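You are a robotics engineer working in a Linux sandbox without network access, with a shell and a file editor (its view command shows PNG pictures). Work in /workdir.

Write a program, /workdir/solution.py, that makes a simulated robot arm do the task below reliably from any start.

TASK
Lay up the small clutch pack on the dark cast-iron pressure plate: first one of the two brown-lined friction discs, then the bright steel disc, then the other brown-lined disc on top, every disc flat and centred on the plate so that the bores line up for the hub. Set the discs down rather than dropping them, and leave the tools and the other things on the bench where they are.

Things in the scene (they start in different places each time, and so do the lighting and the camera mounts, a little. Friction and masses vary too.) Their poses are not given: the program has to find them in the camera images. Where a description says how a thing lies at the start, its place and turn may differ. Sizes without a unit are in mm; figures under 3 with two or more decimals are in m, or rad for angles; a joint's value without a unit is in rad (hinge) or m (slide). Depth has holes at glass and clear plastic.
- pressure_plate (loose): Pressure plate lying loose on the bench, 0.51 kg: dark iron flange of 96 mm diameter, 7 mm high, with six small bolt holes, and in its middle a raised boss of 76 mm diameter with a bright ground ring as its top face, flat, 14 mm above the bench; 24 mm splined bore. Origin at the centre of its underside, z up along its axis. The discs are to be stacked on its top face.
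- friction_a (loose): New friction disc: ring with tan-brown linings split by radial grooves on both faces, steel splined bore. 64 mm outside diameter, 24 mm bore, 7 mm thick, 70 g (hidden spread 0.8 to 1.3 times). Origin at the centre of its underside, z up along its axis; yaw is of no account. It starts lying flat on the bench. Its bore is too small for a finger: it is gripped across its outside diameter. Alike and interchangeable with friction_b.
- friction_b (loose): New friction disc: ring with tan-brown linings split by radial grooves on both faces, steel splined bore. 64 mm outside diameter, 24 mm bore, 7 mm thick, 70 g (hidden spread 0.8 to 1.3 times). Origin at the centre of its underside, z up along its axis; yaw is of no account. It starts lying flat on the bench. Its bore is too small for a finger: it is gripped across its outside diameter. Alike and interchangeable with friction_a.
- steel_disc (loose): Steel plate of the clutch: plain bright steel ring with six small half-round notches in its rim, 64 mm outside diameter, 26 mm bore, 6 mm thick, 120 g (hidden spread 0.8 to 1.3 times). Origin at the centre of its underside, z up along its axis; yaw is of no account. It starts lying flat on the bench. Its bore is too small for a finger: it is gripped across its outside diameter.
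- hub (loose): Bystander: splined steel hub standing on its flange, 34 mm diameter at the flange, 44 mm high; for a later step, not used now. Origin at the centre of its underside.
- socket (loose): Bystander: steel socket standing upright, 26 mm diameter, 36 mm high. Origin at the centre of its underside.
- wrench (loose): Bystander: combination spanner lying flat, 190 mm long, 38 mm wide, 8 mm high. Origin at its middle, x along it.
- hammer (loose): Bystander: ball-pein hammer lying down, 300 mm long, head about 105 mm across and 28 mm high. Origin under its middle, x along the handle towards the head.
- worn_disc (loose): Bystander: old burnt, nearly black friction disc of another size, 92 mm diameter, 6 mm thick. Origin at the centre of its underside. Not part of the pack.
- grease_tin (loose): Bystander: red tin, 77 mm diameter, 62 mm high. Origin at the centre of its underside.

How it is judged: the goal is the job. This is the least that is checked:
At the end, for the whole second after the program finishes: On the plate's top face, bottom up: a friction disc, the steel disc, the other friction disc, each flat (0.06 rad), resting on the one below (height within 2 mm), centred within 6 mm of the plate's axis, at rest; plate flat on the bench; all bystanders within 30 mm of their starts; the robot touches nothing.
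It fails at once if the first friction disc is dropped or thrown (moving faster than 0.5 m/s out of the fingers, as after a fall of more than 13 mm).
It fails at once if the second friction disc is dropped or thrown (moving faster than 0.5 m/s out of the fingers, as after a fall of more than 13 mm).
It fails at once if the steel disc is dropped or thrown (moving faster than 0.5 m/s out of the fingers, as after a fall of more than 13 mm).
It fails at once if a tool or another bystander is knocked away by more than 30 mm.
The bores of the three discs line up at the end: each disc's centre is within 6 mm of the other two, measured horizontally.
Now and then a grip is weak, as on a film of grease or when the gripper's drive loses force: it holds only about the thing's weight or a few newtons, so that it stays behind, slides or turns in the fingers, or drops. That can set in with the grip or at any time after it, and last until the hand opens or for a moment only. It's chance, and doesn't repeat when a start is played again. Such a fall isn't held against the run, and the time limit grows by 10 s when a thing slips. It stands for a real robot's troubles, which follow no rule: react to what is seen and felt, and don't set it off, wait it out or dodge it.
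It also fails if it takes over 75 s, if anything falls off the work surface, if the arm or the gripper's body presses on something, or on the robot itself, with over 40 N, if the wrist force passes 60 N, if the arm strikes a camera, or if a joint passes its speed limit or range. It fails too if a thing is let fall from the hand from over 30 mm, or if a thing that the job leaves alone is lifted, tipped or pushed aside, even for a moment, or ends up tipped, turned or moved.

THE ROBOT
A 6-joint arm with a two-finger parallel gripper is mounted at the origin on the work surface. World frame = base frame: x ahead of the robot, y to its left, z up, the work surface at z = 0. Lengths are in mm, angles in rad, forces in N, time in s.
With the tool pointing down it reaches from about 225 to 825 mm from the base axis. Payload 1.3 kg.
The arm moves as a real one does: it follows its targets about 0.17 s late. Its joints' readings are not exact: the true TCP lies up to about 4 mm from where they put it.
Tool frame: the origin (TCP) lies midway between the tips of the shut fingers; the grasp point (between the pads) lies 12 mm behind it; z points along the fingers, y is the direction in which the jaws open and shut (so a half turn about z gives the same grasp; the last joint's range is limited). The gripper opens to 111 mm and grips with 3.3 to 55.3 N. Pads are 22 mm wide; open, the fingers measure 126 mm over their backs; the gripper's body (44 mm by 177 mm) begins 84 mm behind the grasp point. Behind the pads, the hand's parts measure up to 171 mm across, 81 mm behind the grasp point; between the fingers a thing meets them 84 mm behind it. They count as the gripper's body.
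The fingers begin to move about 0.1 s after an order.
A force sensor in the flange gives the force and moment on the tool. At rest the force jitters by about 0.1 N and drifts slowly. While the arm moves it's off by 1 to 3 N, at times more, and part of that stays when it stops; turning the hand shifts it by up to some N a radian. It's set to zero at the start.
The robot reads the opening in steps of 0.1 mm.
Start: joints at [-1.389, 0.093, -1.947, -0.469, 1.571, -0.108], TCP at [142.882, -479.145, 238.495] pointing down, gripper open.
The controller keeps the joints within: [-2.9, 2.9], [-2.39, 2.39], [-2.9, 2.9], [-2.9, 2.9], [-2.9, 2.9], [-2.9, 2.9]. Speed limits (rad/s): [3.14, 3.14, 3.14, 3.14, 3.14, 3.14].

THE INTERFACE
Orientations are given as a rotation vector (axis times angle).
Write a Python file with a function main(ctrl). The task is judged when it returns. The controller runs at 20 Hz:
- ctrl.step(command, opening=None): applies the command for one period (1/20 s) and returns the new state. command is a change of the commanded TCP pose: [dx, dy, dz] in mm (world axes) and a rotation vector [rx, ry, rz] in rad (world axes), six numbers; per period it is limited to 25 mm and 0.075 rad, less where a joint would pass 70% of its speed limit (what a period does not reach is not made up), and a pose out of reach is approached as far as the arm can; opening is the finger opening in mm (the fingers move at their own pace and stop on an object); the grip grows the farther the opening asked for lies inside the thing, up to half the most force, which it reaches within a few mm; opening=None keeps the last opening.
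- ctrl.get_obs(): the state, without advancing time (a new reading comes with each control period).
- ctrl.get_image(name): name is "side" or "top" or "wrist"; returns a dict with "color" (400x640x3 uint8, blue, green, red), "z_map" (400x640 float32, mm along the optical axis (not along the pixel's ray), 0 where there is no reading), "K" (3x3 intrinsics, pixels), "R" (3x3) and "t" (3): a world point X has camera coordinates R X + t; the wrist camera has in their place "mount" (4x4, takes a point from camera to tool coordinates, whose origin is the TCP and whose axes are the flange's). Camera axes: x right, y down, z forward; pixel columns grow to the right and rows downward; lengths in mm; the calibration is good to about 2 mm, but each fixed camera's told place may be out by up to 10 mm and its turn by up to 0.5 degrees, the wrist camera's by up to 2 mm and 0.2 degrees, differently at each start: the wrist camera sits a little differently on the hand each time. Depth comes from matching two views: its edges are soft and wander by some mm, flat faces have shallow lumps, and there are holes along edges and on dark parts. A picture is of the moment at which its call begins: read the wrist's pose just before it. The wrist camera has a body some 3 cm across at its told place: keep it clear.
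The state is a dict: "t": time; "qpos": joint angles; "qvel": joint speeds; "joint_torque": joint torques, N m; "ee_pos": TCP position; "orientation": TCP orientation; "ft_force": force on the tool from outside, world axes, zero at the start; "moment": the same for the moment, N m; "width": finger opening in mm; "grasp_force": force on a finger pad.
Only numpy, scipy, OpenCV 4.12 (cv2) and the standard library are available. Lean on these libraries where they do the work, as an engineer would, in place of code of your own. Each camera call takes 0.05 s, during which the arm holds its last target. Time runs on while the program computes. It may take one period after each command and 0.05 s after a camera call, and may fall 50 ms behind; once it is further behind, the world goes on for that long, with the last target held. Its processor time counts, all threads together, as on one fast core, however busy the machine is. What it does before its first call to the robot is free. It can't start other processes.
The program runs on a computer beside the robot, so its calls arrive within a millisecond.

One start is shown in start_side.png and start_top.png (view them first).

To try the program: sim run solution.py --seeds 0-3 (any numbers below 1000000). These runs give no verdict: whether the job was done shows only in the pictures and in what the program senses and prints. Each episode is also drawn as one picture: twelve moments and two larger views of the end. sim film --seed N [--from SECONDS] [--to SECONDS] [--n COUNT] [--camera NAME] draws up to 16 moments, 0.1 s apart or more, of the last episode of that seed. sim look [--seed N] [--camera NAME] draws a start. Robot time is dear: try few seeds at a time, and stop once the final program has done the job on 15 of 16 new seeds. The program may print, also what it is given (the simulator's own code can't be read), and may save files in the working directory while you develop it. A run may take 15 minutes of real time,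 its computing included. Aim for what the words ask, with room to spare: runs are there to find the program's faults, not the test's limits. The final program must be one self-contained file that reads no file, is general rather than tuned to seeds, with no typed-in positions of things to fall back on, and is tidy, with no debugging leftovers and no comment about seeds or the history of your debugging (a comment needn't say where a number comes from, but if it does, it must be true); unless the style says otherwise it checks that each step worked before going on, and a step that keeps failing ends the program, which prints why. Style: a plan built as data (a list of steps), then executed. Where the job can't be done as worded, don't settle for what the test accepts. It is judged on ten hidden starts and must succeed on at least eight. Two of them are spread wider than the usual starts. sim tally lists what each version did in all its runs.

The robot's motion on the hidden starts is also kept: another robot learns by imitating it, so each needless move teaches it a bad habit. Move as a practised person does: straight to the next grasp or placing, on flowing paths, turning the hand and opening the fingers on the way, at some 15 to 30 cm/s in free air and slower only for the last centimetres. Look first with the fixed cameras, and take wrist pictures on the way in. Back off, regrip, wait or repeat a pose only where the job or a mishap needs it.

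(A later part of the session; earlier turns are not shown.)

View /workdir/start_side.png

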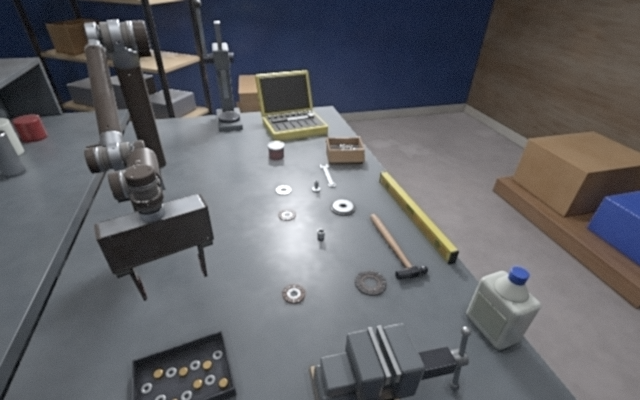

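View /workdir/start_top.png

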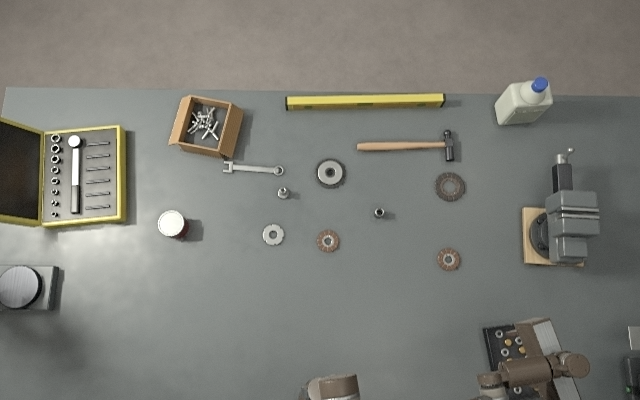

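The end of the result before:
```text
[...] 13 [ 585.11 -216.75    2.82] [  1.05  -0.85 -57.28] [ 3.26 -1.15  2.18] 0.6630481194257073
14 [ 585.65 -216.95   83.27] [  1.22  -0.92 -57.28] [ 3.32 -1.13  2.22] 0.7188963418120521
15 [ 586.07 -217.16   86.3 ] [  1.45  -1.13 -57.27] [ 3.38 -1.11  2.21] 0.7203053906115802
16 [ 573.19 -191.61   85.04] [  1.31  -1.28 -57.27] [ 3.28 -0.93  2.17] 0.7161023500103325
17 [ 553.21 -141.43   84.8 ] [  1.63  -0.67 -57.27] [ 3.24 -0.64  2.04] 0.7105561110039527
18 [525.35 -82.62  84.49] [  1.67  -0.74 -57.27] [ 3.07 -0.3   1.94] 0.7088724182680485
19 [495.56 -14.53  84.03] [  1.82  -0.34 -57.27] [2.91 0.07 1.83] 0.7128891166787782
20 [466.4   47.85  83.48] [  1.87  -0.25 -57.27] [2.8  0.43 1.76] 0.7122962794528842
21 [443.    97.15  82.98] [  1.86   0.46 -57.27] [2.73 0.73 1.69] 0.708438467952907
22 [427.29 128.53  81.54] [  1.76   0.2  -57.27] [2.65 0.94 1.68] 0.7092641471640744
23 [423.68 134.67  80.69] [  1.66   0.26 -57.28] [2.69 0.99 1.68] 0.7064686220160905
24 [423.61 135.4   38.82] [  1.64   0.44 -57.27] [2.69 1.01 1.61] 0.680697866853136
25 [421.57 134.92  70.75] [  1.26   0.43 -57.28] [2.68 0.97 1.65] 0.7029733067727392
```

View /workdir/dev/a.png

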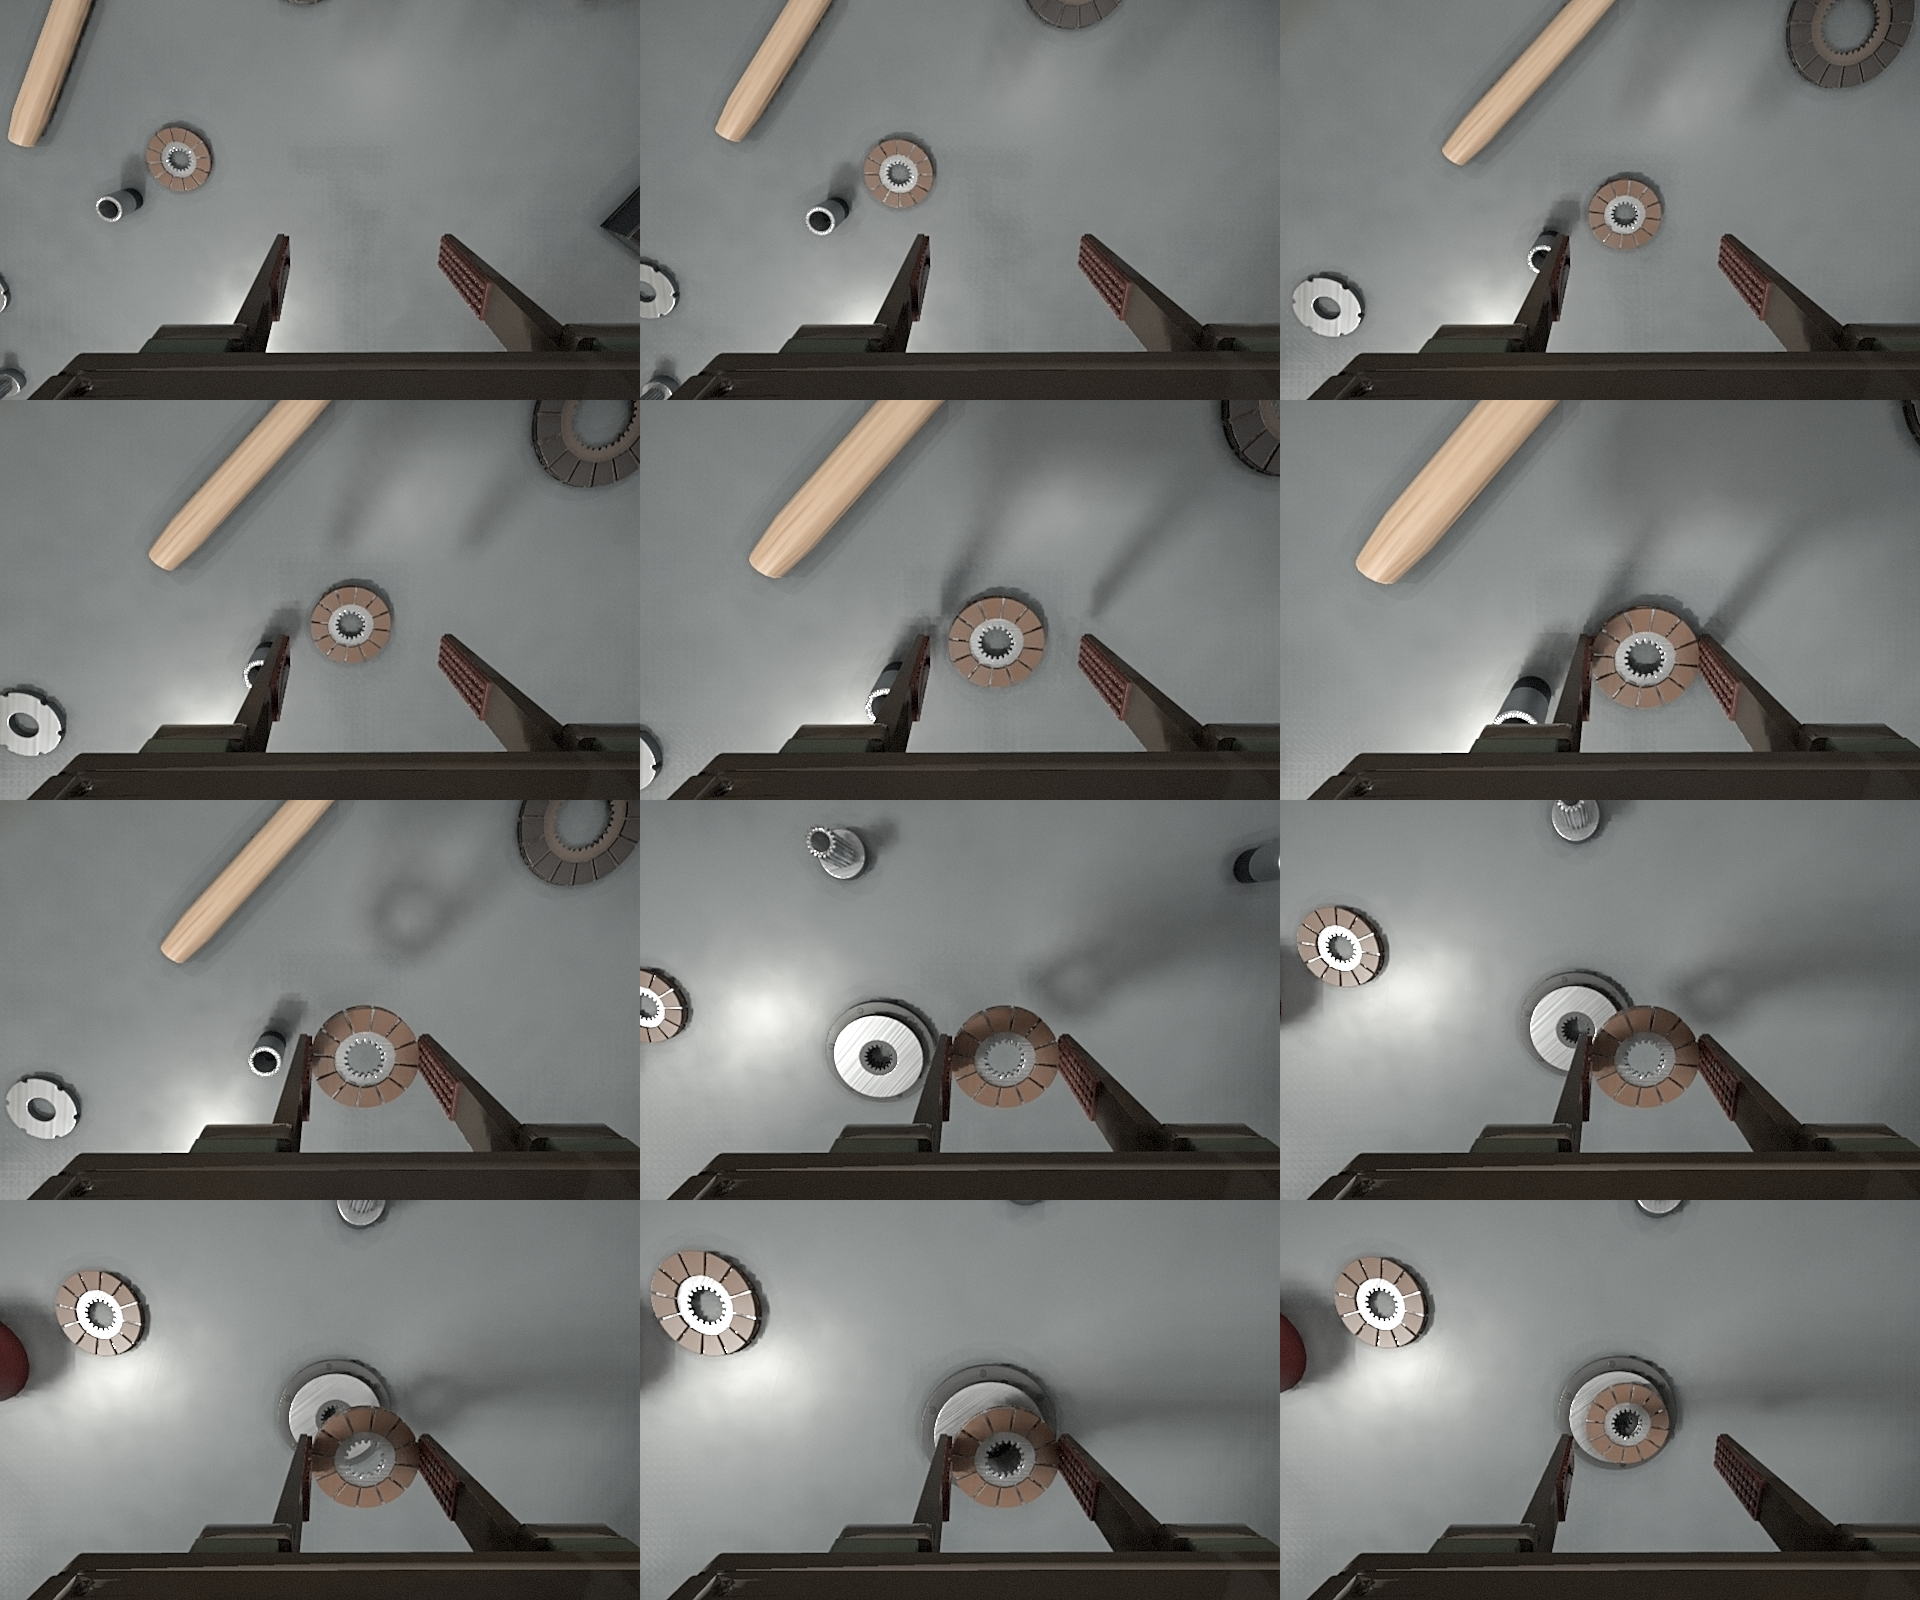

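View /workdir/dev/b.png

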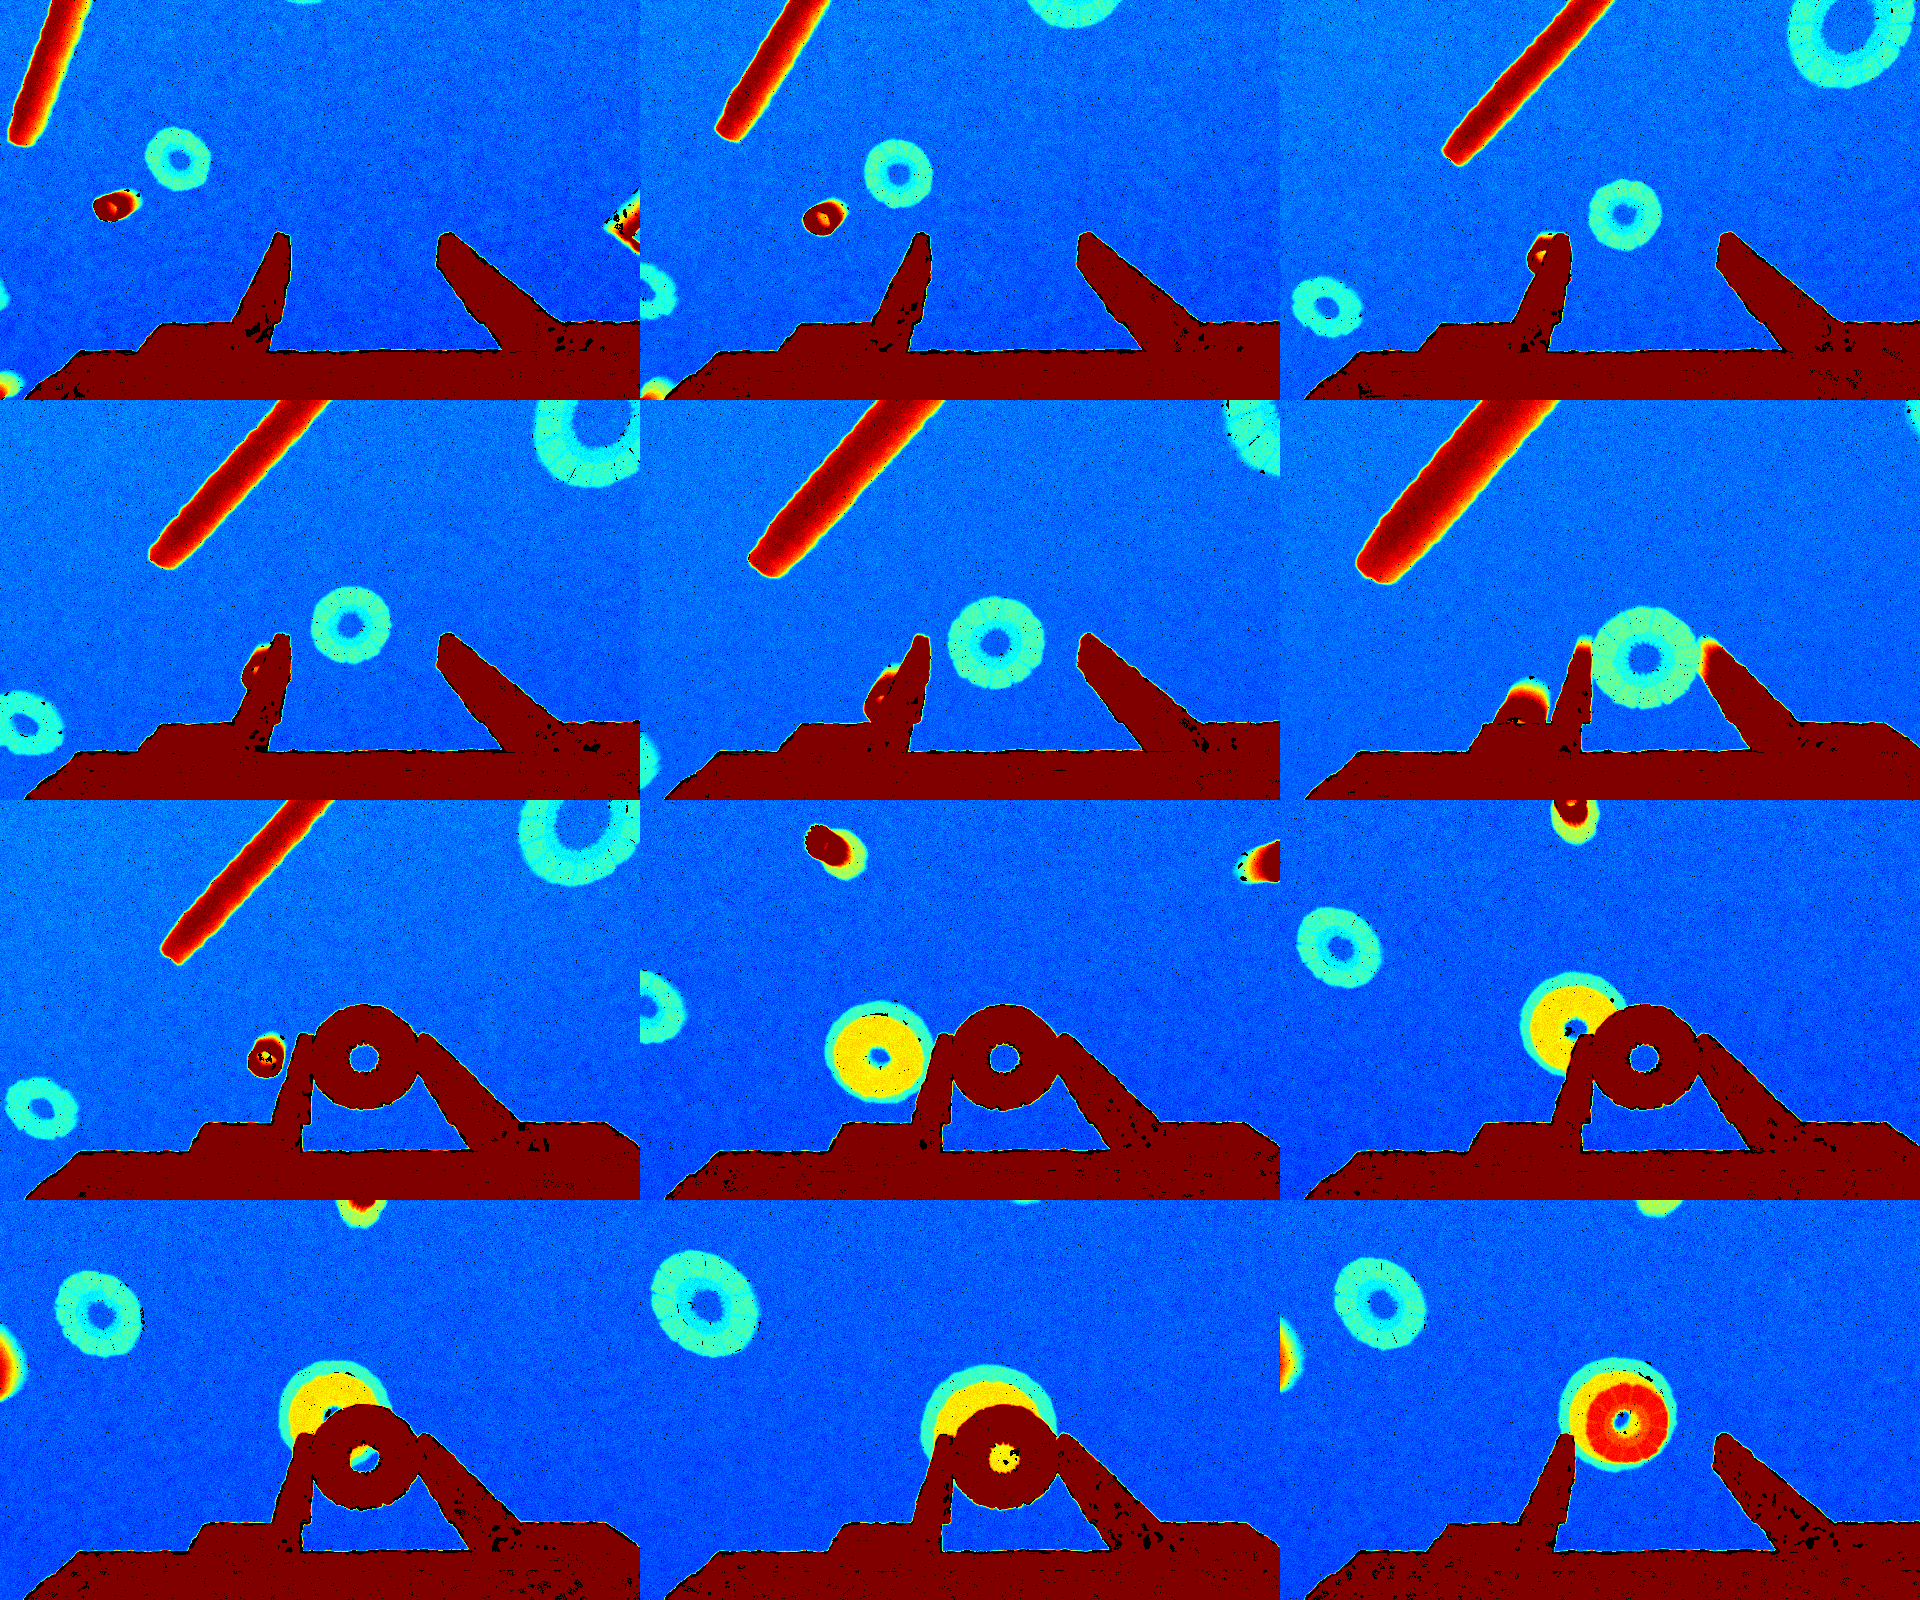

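```bash
cd /workdir; cat > dev/hand.py <<'E'
import pickle,numpy as np,cv2
L,I=pickle.load(open('dev/probe.pkl','rb'))
o,im=I[4];M=im['mount'];v,u=np.mgrid[:400,:640];z=im['z_map']
p=np.stack([u,v,np.ones_like(u)],-1)@np.linalg.inv(im['K']).T*z[...,None]
w=(p@M[:3,:3].T+M[:3,3])[z>0];w=w[w[:,2]<3]
img=np.full((600,1600,3),255,'u1')
for k in range(0,150,10): cv2.line(img,(0,580-k*4),(1600,580-k*4),(220,220,220))
for k in range(-100,101,10): cv2.line(img,(500+k*4,0),(500+k*4,600),(220,220,220));cv2.line(img,(1300+k*4,0),(1300+k*4,600),(220,220,220) if k else (0,0,255))
for a,c in((1,500),(0,1300)):
    x=np.clip(c+w[:,a]*4,0,1599).astype(int);y=np.clip(580+w[:,2]*4,0,599).astype(int);img[y,x]=0
cv2.imwrite('dev/c.png',img)
E
python dev/hand.py
for s in 10 11 12 13 14 15 16 17 18 19 20 21; do sim look --seed $s --camera top; done; ls pics
```

View /workdir/dev/c.png

```text
picture: /workdir/pics/look_1.png
picture: /workdir/pics/look_2.png
picture: /workdir/pics/look_3.png
picture: /workdir/pics/look_4.png
picture: /workdir/pics/look_5.png
picture: /workdir/pics/look_6.png
picture: /workdir/pics/look_7.png
picture: /workdir/pics/look_8.png
picture: /workdir/pics/look_9.png
picture: /workdir/pics/look_10.png
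picture: /workdir/pics/look_11.png
picture: /workdir/pics/look_12.png
film_9_0.png
look_1.png
look_10.png
look_11.png
look_12.png
look_2.png
look_3.png
look_4.png
look_5.png
look_6.png
look_7.png
look_8.png
look_9.png
```

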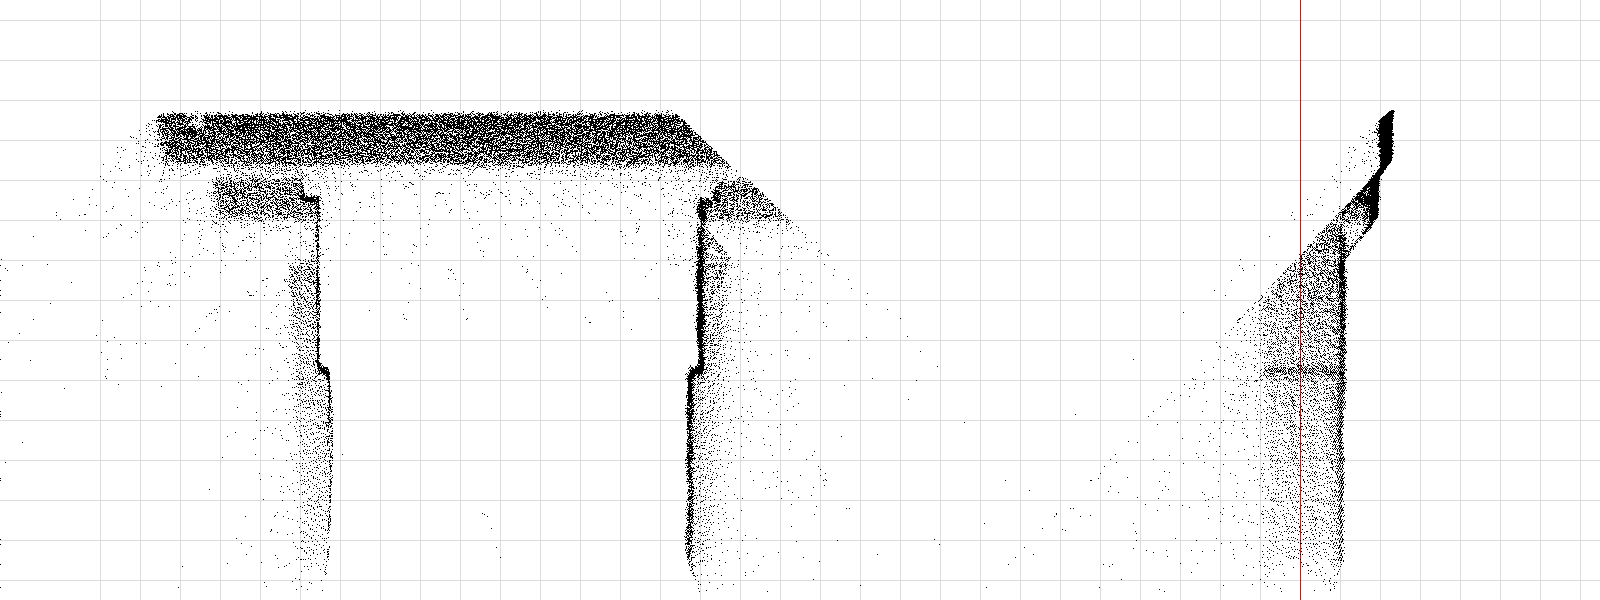

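```bash
cd /workdir; python -c "
import cv2,numpy as np
I=[cv2.imread(f'pics/look_{k}.png') for k in range(1,13)];print(I[0].shape)
cv2.imwrite('dev/a.png',np.vstack([np.hstack(I[i:i+3]) for i in range(0,12,3)]))"
```

View /workdir/dev/a.png

```text
(400, 640, 3)
```

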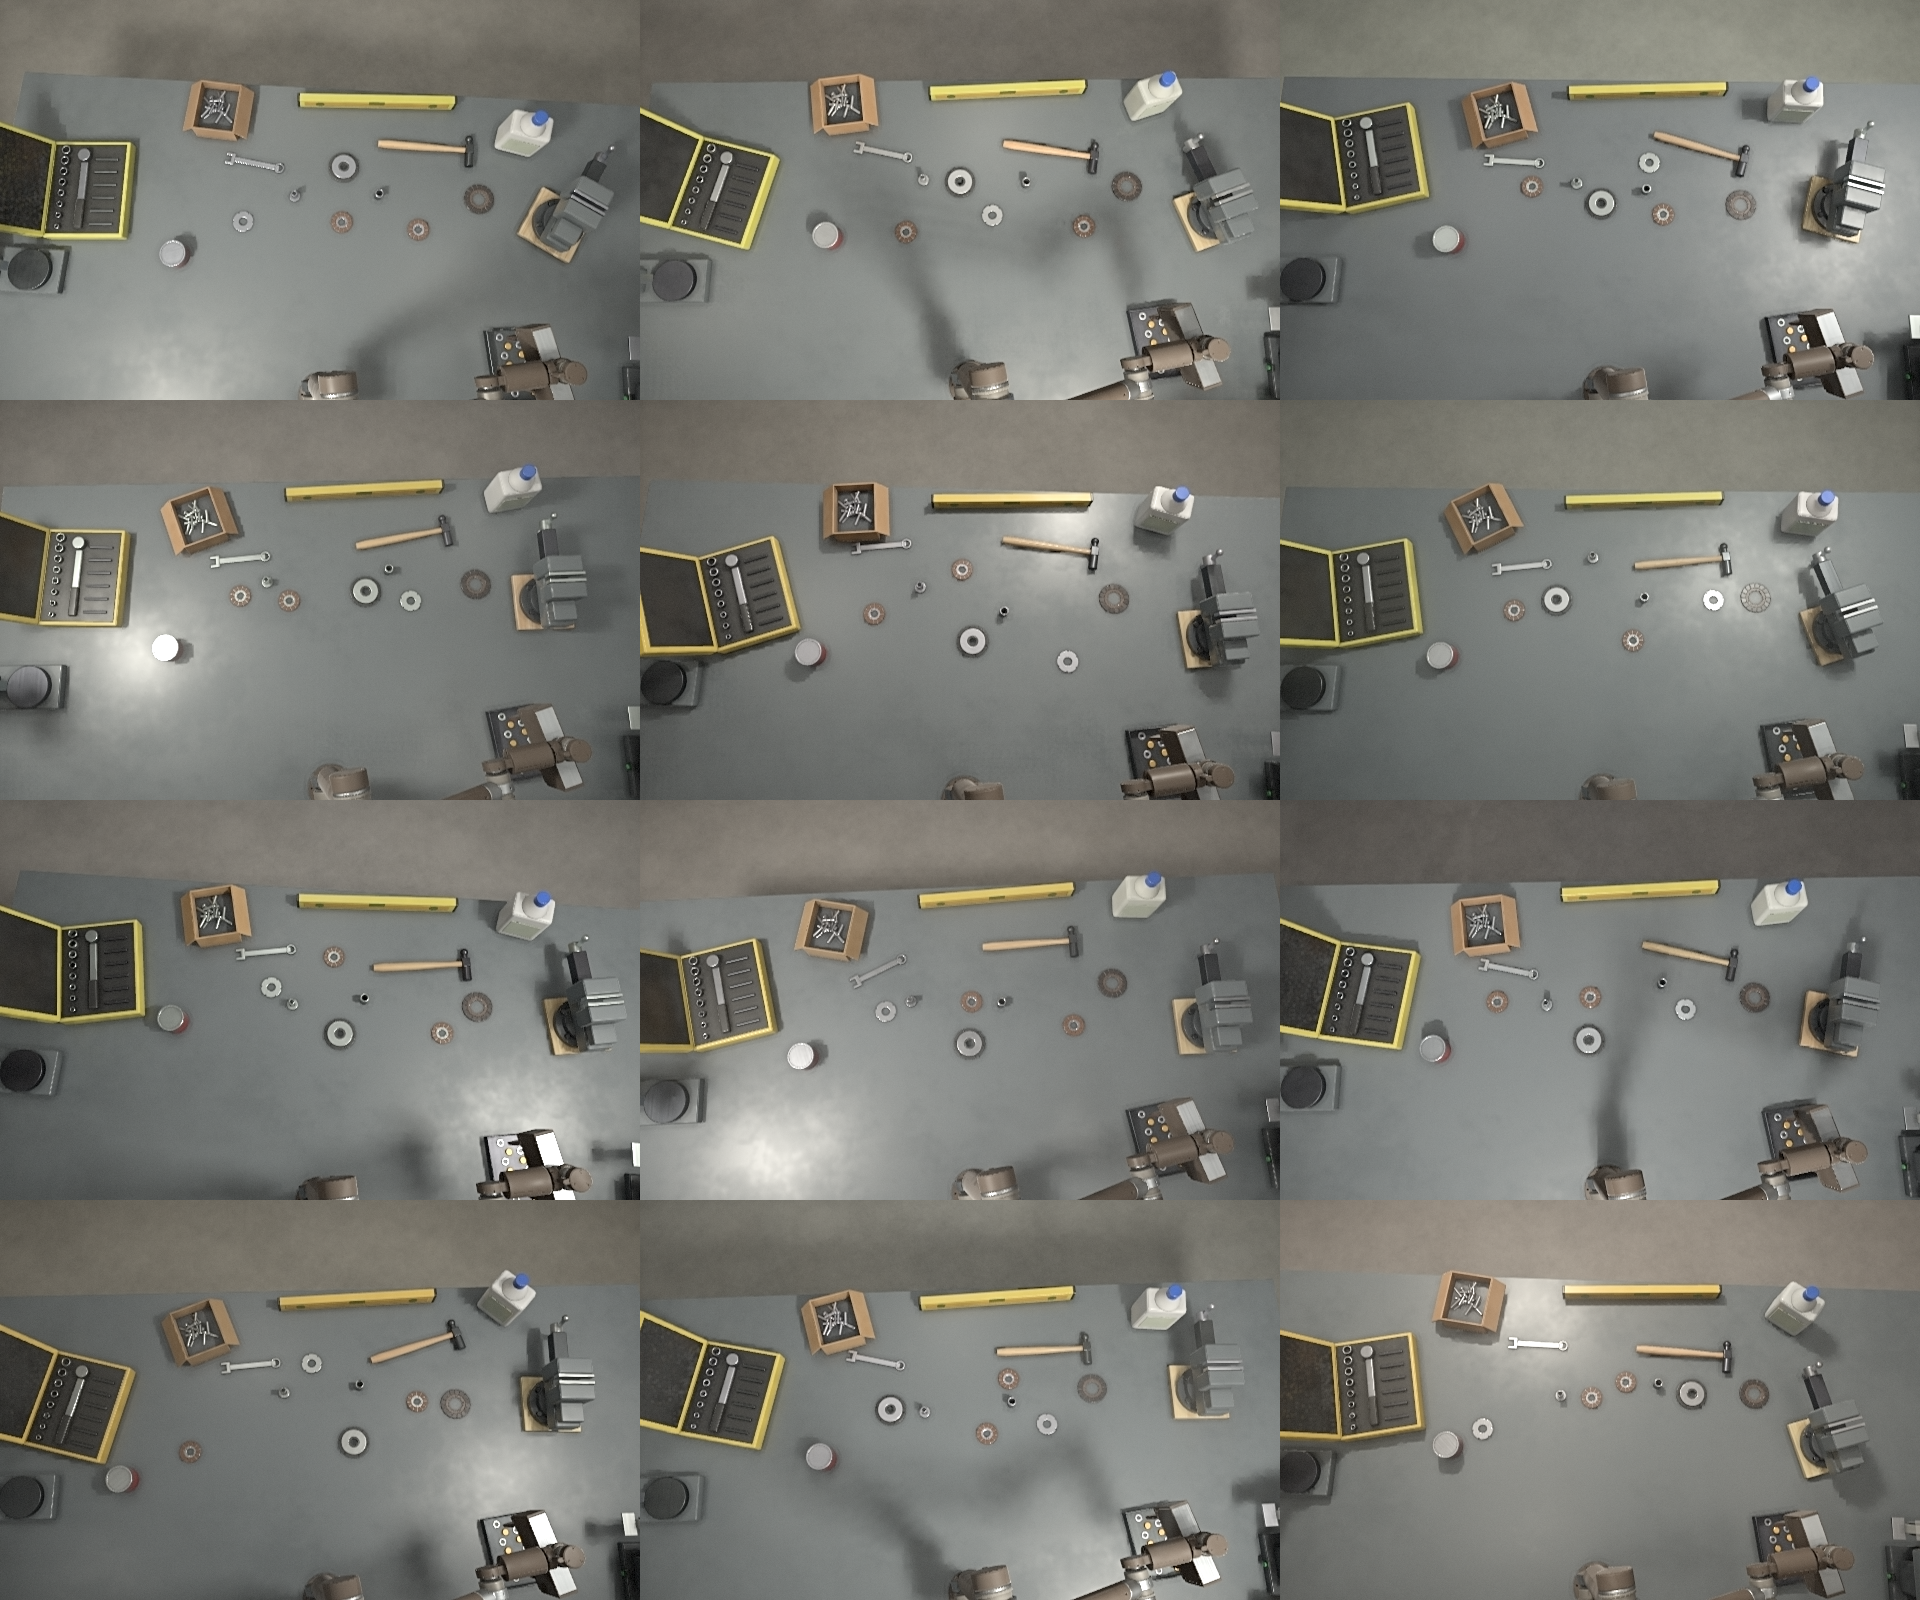

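```bash
cd /workdir; cat > dev/t.py <<'E'
import pickle,numpy as np,cv2,time
from scipy import ndimage
np.set_printoptions(precision=2,suppress=True,linewidth=200)
D=[pickle.load(open(f'dev/cap_{k}.pkl','rb'))['top'] for k in range(8)]
for k in range(1,13):
    d=dict(D[0]);d['color']=cv2.imread(f'pics/look_{k}.png');d['z_map']=None;D.append(d)
C=2.
def ring(r0,r1):
    n=int(r1/C)+2;y,x=np.mgrid[-n:n+1,-n:n+1]*C;r=np.hypot(x,y)
    w=np.clip((r-r0)/C+.5,0,1)*np.clip((r1-r)/C+.5,0,1);return (w/w.sum()).astype('f4'),np.arctan2(y,x).astype('f4')
for im in D:
    X,Y=np.mgrid[150:850:C,-650:650:C];P=np.stack([X,Y,X*0+7],-1)
    c=(P@im['R'].T+im['t'])@im['K'].T;uv=(c[...,:2]/c[...,2:]).astype('f4')
    col=cv2.remap(im['color'],uv,None,cv2.INTER_CUBIC).astype('f4')+10
    lg=np.log(col)
    gx=cv2.Sobel(lg,-1,1,0)/8;gy=cv2.Sobel(lg,-1,0,1)/8
    e=(gx*gx+gy*gy).mean(2)+0.02**2
    a=(gx*gx-gy*gy).mean(2)/e;b=(2*gx*gy).mean(2)/e
    def rim(r):
        w,t=ring(r-2,r+2);return cv2.filter2D(a,-1,w*np.cos(2*t))+cv2.filter2D(b,-1,w*np.sin(2*t))
    def mean(f,r0,r1): return cv2.filter2D(f,-1,ring(r0,r1)[0])
    red=lg[...,2]-lg[...,0];g=lg.mean(2)
    brown=mean(red,20,29)-mean(red,36,42)
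    bright=mean(g,21,34)-mean(g,41,46)
    r32,r13,r38,r48,r16=rim(32),rim(13),rim(38),rim(48),rim(15)
    def peaks(s,n):
        i=np.argwhere(s==ndimage.maximum_filter(s,21));i=i[np.argsort(-s[tuple(i.T)])[:n]];return [tuple(k) for k in i]
    sp=(r38+r48+r16)/3*np.clip(bright/0.3,0,1)
    pp=peaks(sp,2)
    sd=np.sqrt(np.clip(r32,0,1)*np.clip(r13,0,1))
    sd[np.hypot(X-X[pp[0]],Y-Y[pp[0]])<50]=0
    print('plate',' '.join('(%d %d) %.2f b%.2f|'%(X[k],Y[k],sp[k],bright[k]) for k in pp),' discs',' '.join('(%d %d) %.2f br%.2f|'%(X[k],Y[k],sd[k],brown[k]) for k in peaks(sd,5)))
E
python dev/t.py
```

```text
plate (422 142) 0.83 b0.76| (392 446) 0.36 b0.63|  discs (668 74) 0.77 br0.03| (452 344) 0.60 br0.21| (588 -216) 0.58 br0.21| (614 -440) 0.42 br0.03| (808 464) 0.37 br-0.11|
plate (398 318) 0.81 b0.78| (652 50) 0.39 b0.22|  discs (652 50) 0.84 br0.03| (472 -300) 0.62 br0.22| (506 56) 0.56 br0.21| (586 -472) 0.38 br0.02| (800 302) 0.35 br-0.13|
plate (668 -20) 0.85 b0.74| (396 422) 0.36 b0.47|  discs (540 84) 0.82 br0.01| (516 -392) 0.65 br0.20| (484 404) 0.54 br0.20| (480 -270) 0.42 br0.03| (782 414) 0.39 br-0.14|
plate (460 -48) 0.83 b0.77| (376 438) 0.38 b0.31|  discs (680 36) 0.80 br0.02| (426 332) 0.61 br0.22| (454 -248) 0.61 br0.18| (824 404) 0.38 br-0.11| (590 -420) 0.38 br0.03|
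plate (534 262) 0.83 b0.83| (468 436) 0.40 b0.81|  discs (708 38) 0.80 br0.03| (504 30) 0.62 br0.21| (494 -132) 0.54 br0.22| (586 -410) 0.42 br0.02| (772 364) 0.35 br-0.15|
plate (572 -44) 0.88 b0.72| (492 510) 0.32 b0.59|  discs (568 232) 0.73 br0.02| (632 82) 0.59 br0.22| (384 -304) 0.54 br0.21| (582 -458) 0.42 br0.03| (804 376) 0.33 br-0.15|
plate (654 -92) 0.84 b0.84| (592 396) 0.43 b0.25|  discs (592 396) 0.84 br0.03| (460 -222) 0.63 br0.23| (540 76) 0.59 br0.19| (604 -468) 0.42 br0.02| (814 350) 0.37 br-0.14|
plate (576 334) 0.87 b0.74| (452 462) 0.38 b0.33|  discs (650 22) 0.82 br0.02| (576 -282) 0.54 br0.17| (552 88) 0.51 br0.19| (628 -400) 0.42 br0.02| (762 378) 0.39 br-0.09|
plate (672 -60) 0.85 b0.66| (388 450) 0.33 b0.37|  discs (492 248) 0.76 br0.00| (474 -286) 0.56 br0.18| (492 -52) 0.56 br0.18| (574 -480) 0.42 br0.03| (470 642) 0.36 br-0.09|
plate (622 14) 0.88 b0.83| (444 418) 0.40 b0.37|  discs (516 -86) 0.82 br0.02| (486 -368) 0.60 br0.23| (458 178) 0.52 br0.22| (618 -506) 0.42 br0.02| (180 -590) 0.33 br-0.09|
plate (554 10) 0.85 b0.85| (686 -140) 0.48 b0.28|  discs (686 -140) 0.86 br0.03| (606 224) 0.57 br0.18| (522 -184) 0.49 br0.18| (560 -420) 0.36 br0.02| (750 646) 0.31 br-0.19|
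plate (596 -128) 0.84 b0.81| (566 -266) 0.45 b0.27|  discs (566 -266) 0.83 br0.03| (574 262) 0.56 br0.15| (558 112) 0.56 br0.17| (622 -472) 0.41 br0.02| (674 -202) 0.33 br0.00|
plate (436 -26) 0.82 b0.83| (380 -314) 0.46 b0.26|  discs (380 -314) 0.85 br0.01| (662 6) 0.62 br0.14| (520 276) 0.60 br0.17| (802 322) 0.40 br-0.10| (150 -502) 0.38 br-0.02|
plate (562 148) 0.82 b0.76| (384 486) 0.37 b0.41|  discs (570 -336) 0.81 br-0.02| (528 274) 0.66 br0.14| (442 -90) 0.56 br0.15| (170 -488) 0.35 br-0.04| (802 352) 0.32 br-0.11|
plate (460 -48) 0.86 b0.79| (602 166) 0.46 b0.26|  discs (602 164) 0.81 br0.03| (706 -30) 0.60 br0.17| (466 -364) 0.53 br0.16| (552 -474) 0.36 br0.02| (796 324) 0.34 br-0.14|
plate (430 -18) 0.81 b0.53| (382 484) 0.34 b0.48|  discs (522 242) 0.77 br0.02| (556 -20) 0.61 br0.21| (494 -338) 0.58 br0.22| (628 -460) 0.37 br0.03| (188 -592) 0.37 br-0.12|
plate (438 46) 0.84 b0.74| (540 -250) 0.40 b0.24|  discs (538 -250) 0.80 br0.01| (550 332) 0.60 br0.22| (568 42) 0.57 br0.18| (582 -464) 0.43 br0.02| (768 400) 0.34 br-0.12|
plate (434 -92) 0.88 b0.77| (682 42) 0.39 b0.23|  discs (680 42) 0.81 br0.03| (568 -286) 0.58 br0.18| (396 398) 0.53 br0.20| (748 362) 0.35 br-0.10| (556 -406) 0.35 br0.02|
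plate (530 228) 0.89 b0.85| (382 432) 0.39 b0.48|  discs (492 -254) 0.80 br0.02| (638 -136) 0.62 br0.20| (464 -68) 0.56 br0.21| (776 418) 0.38 br-0.13| (560 -146) 0.38 br-0.01|
plate (588 -272) 0.81 b0.68| (468 370) 0.39 b0.23|  discs (468 370) 0.82 br0.01| (572 42) 0.58 br0.14| (626 -64) 0.56 br0.14| (832 424) 0.45 br-0.10| (594 -466) 0.41 br0.02|
```

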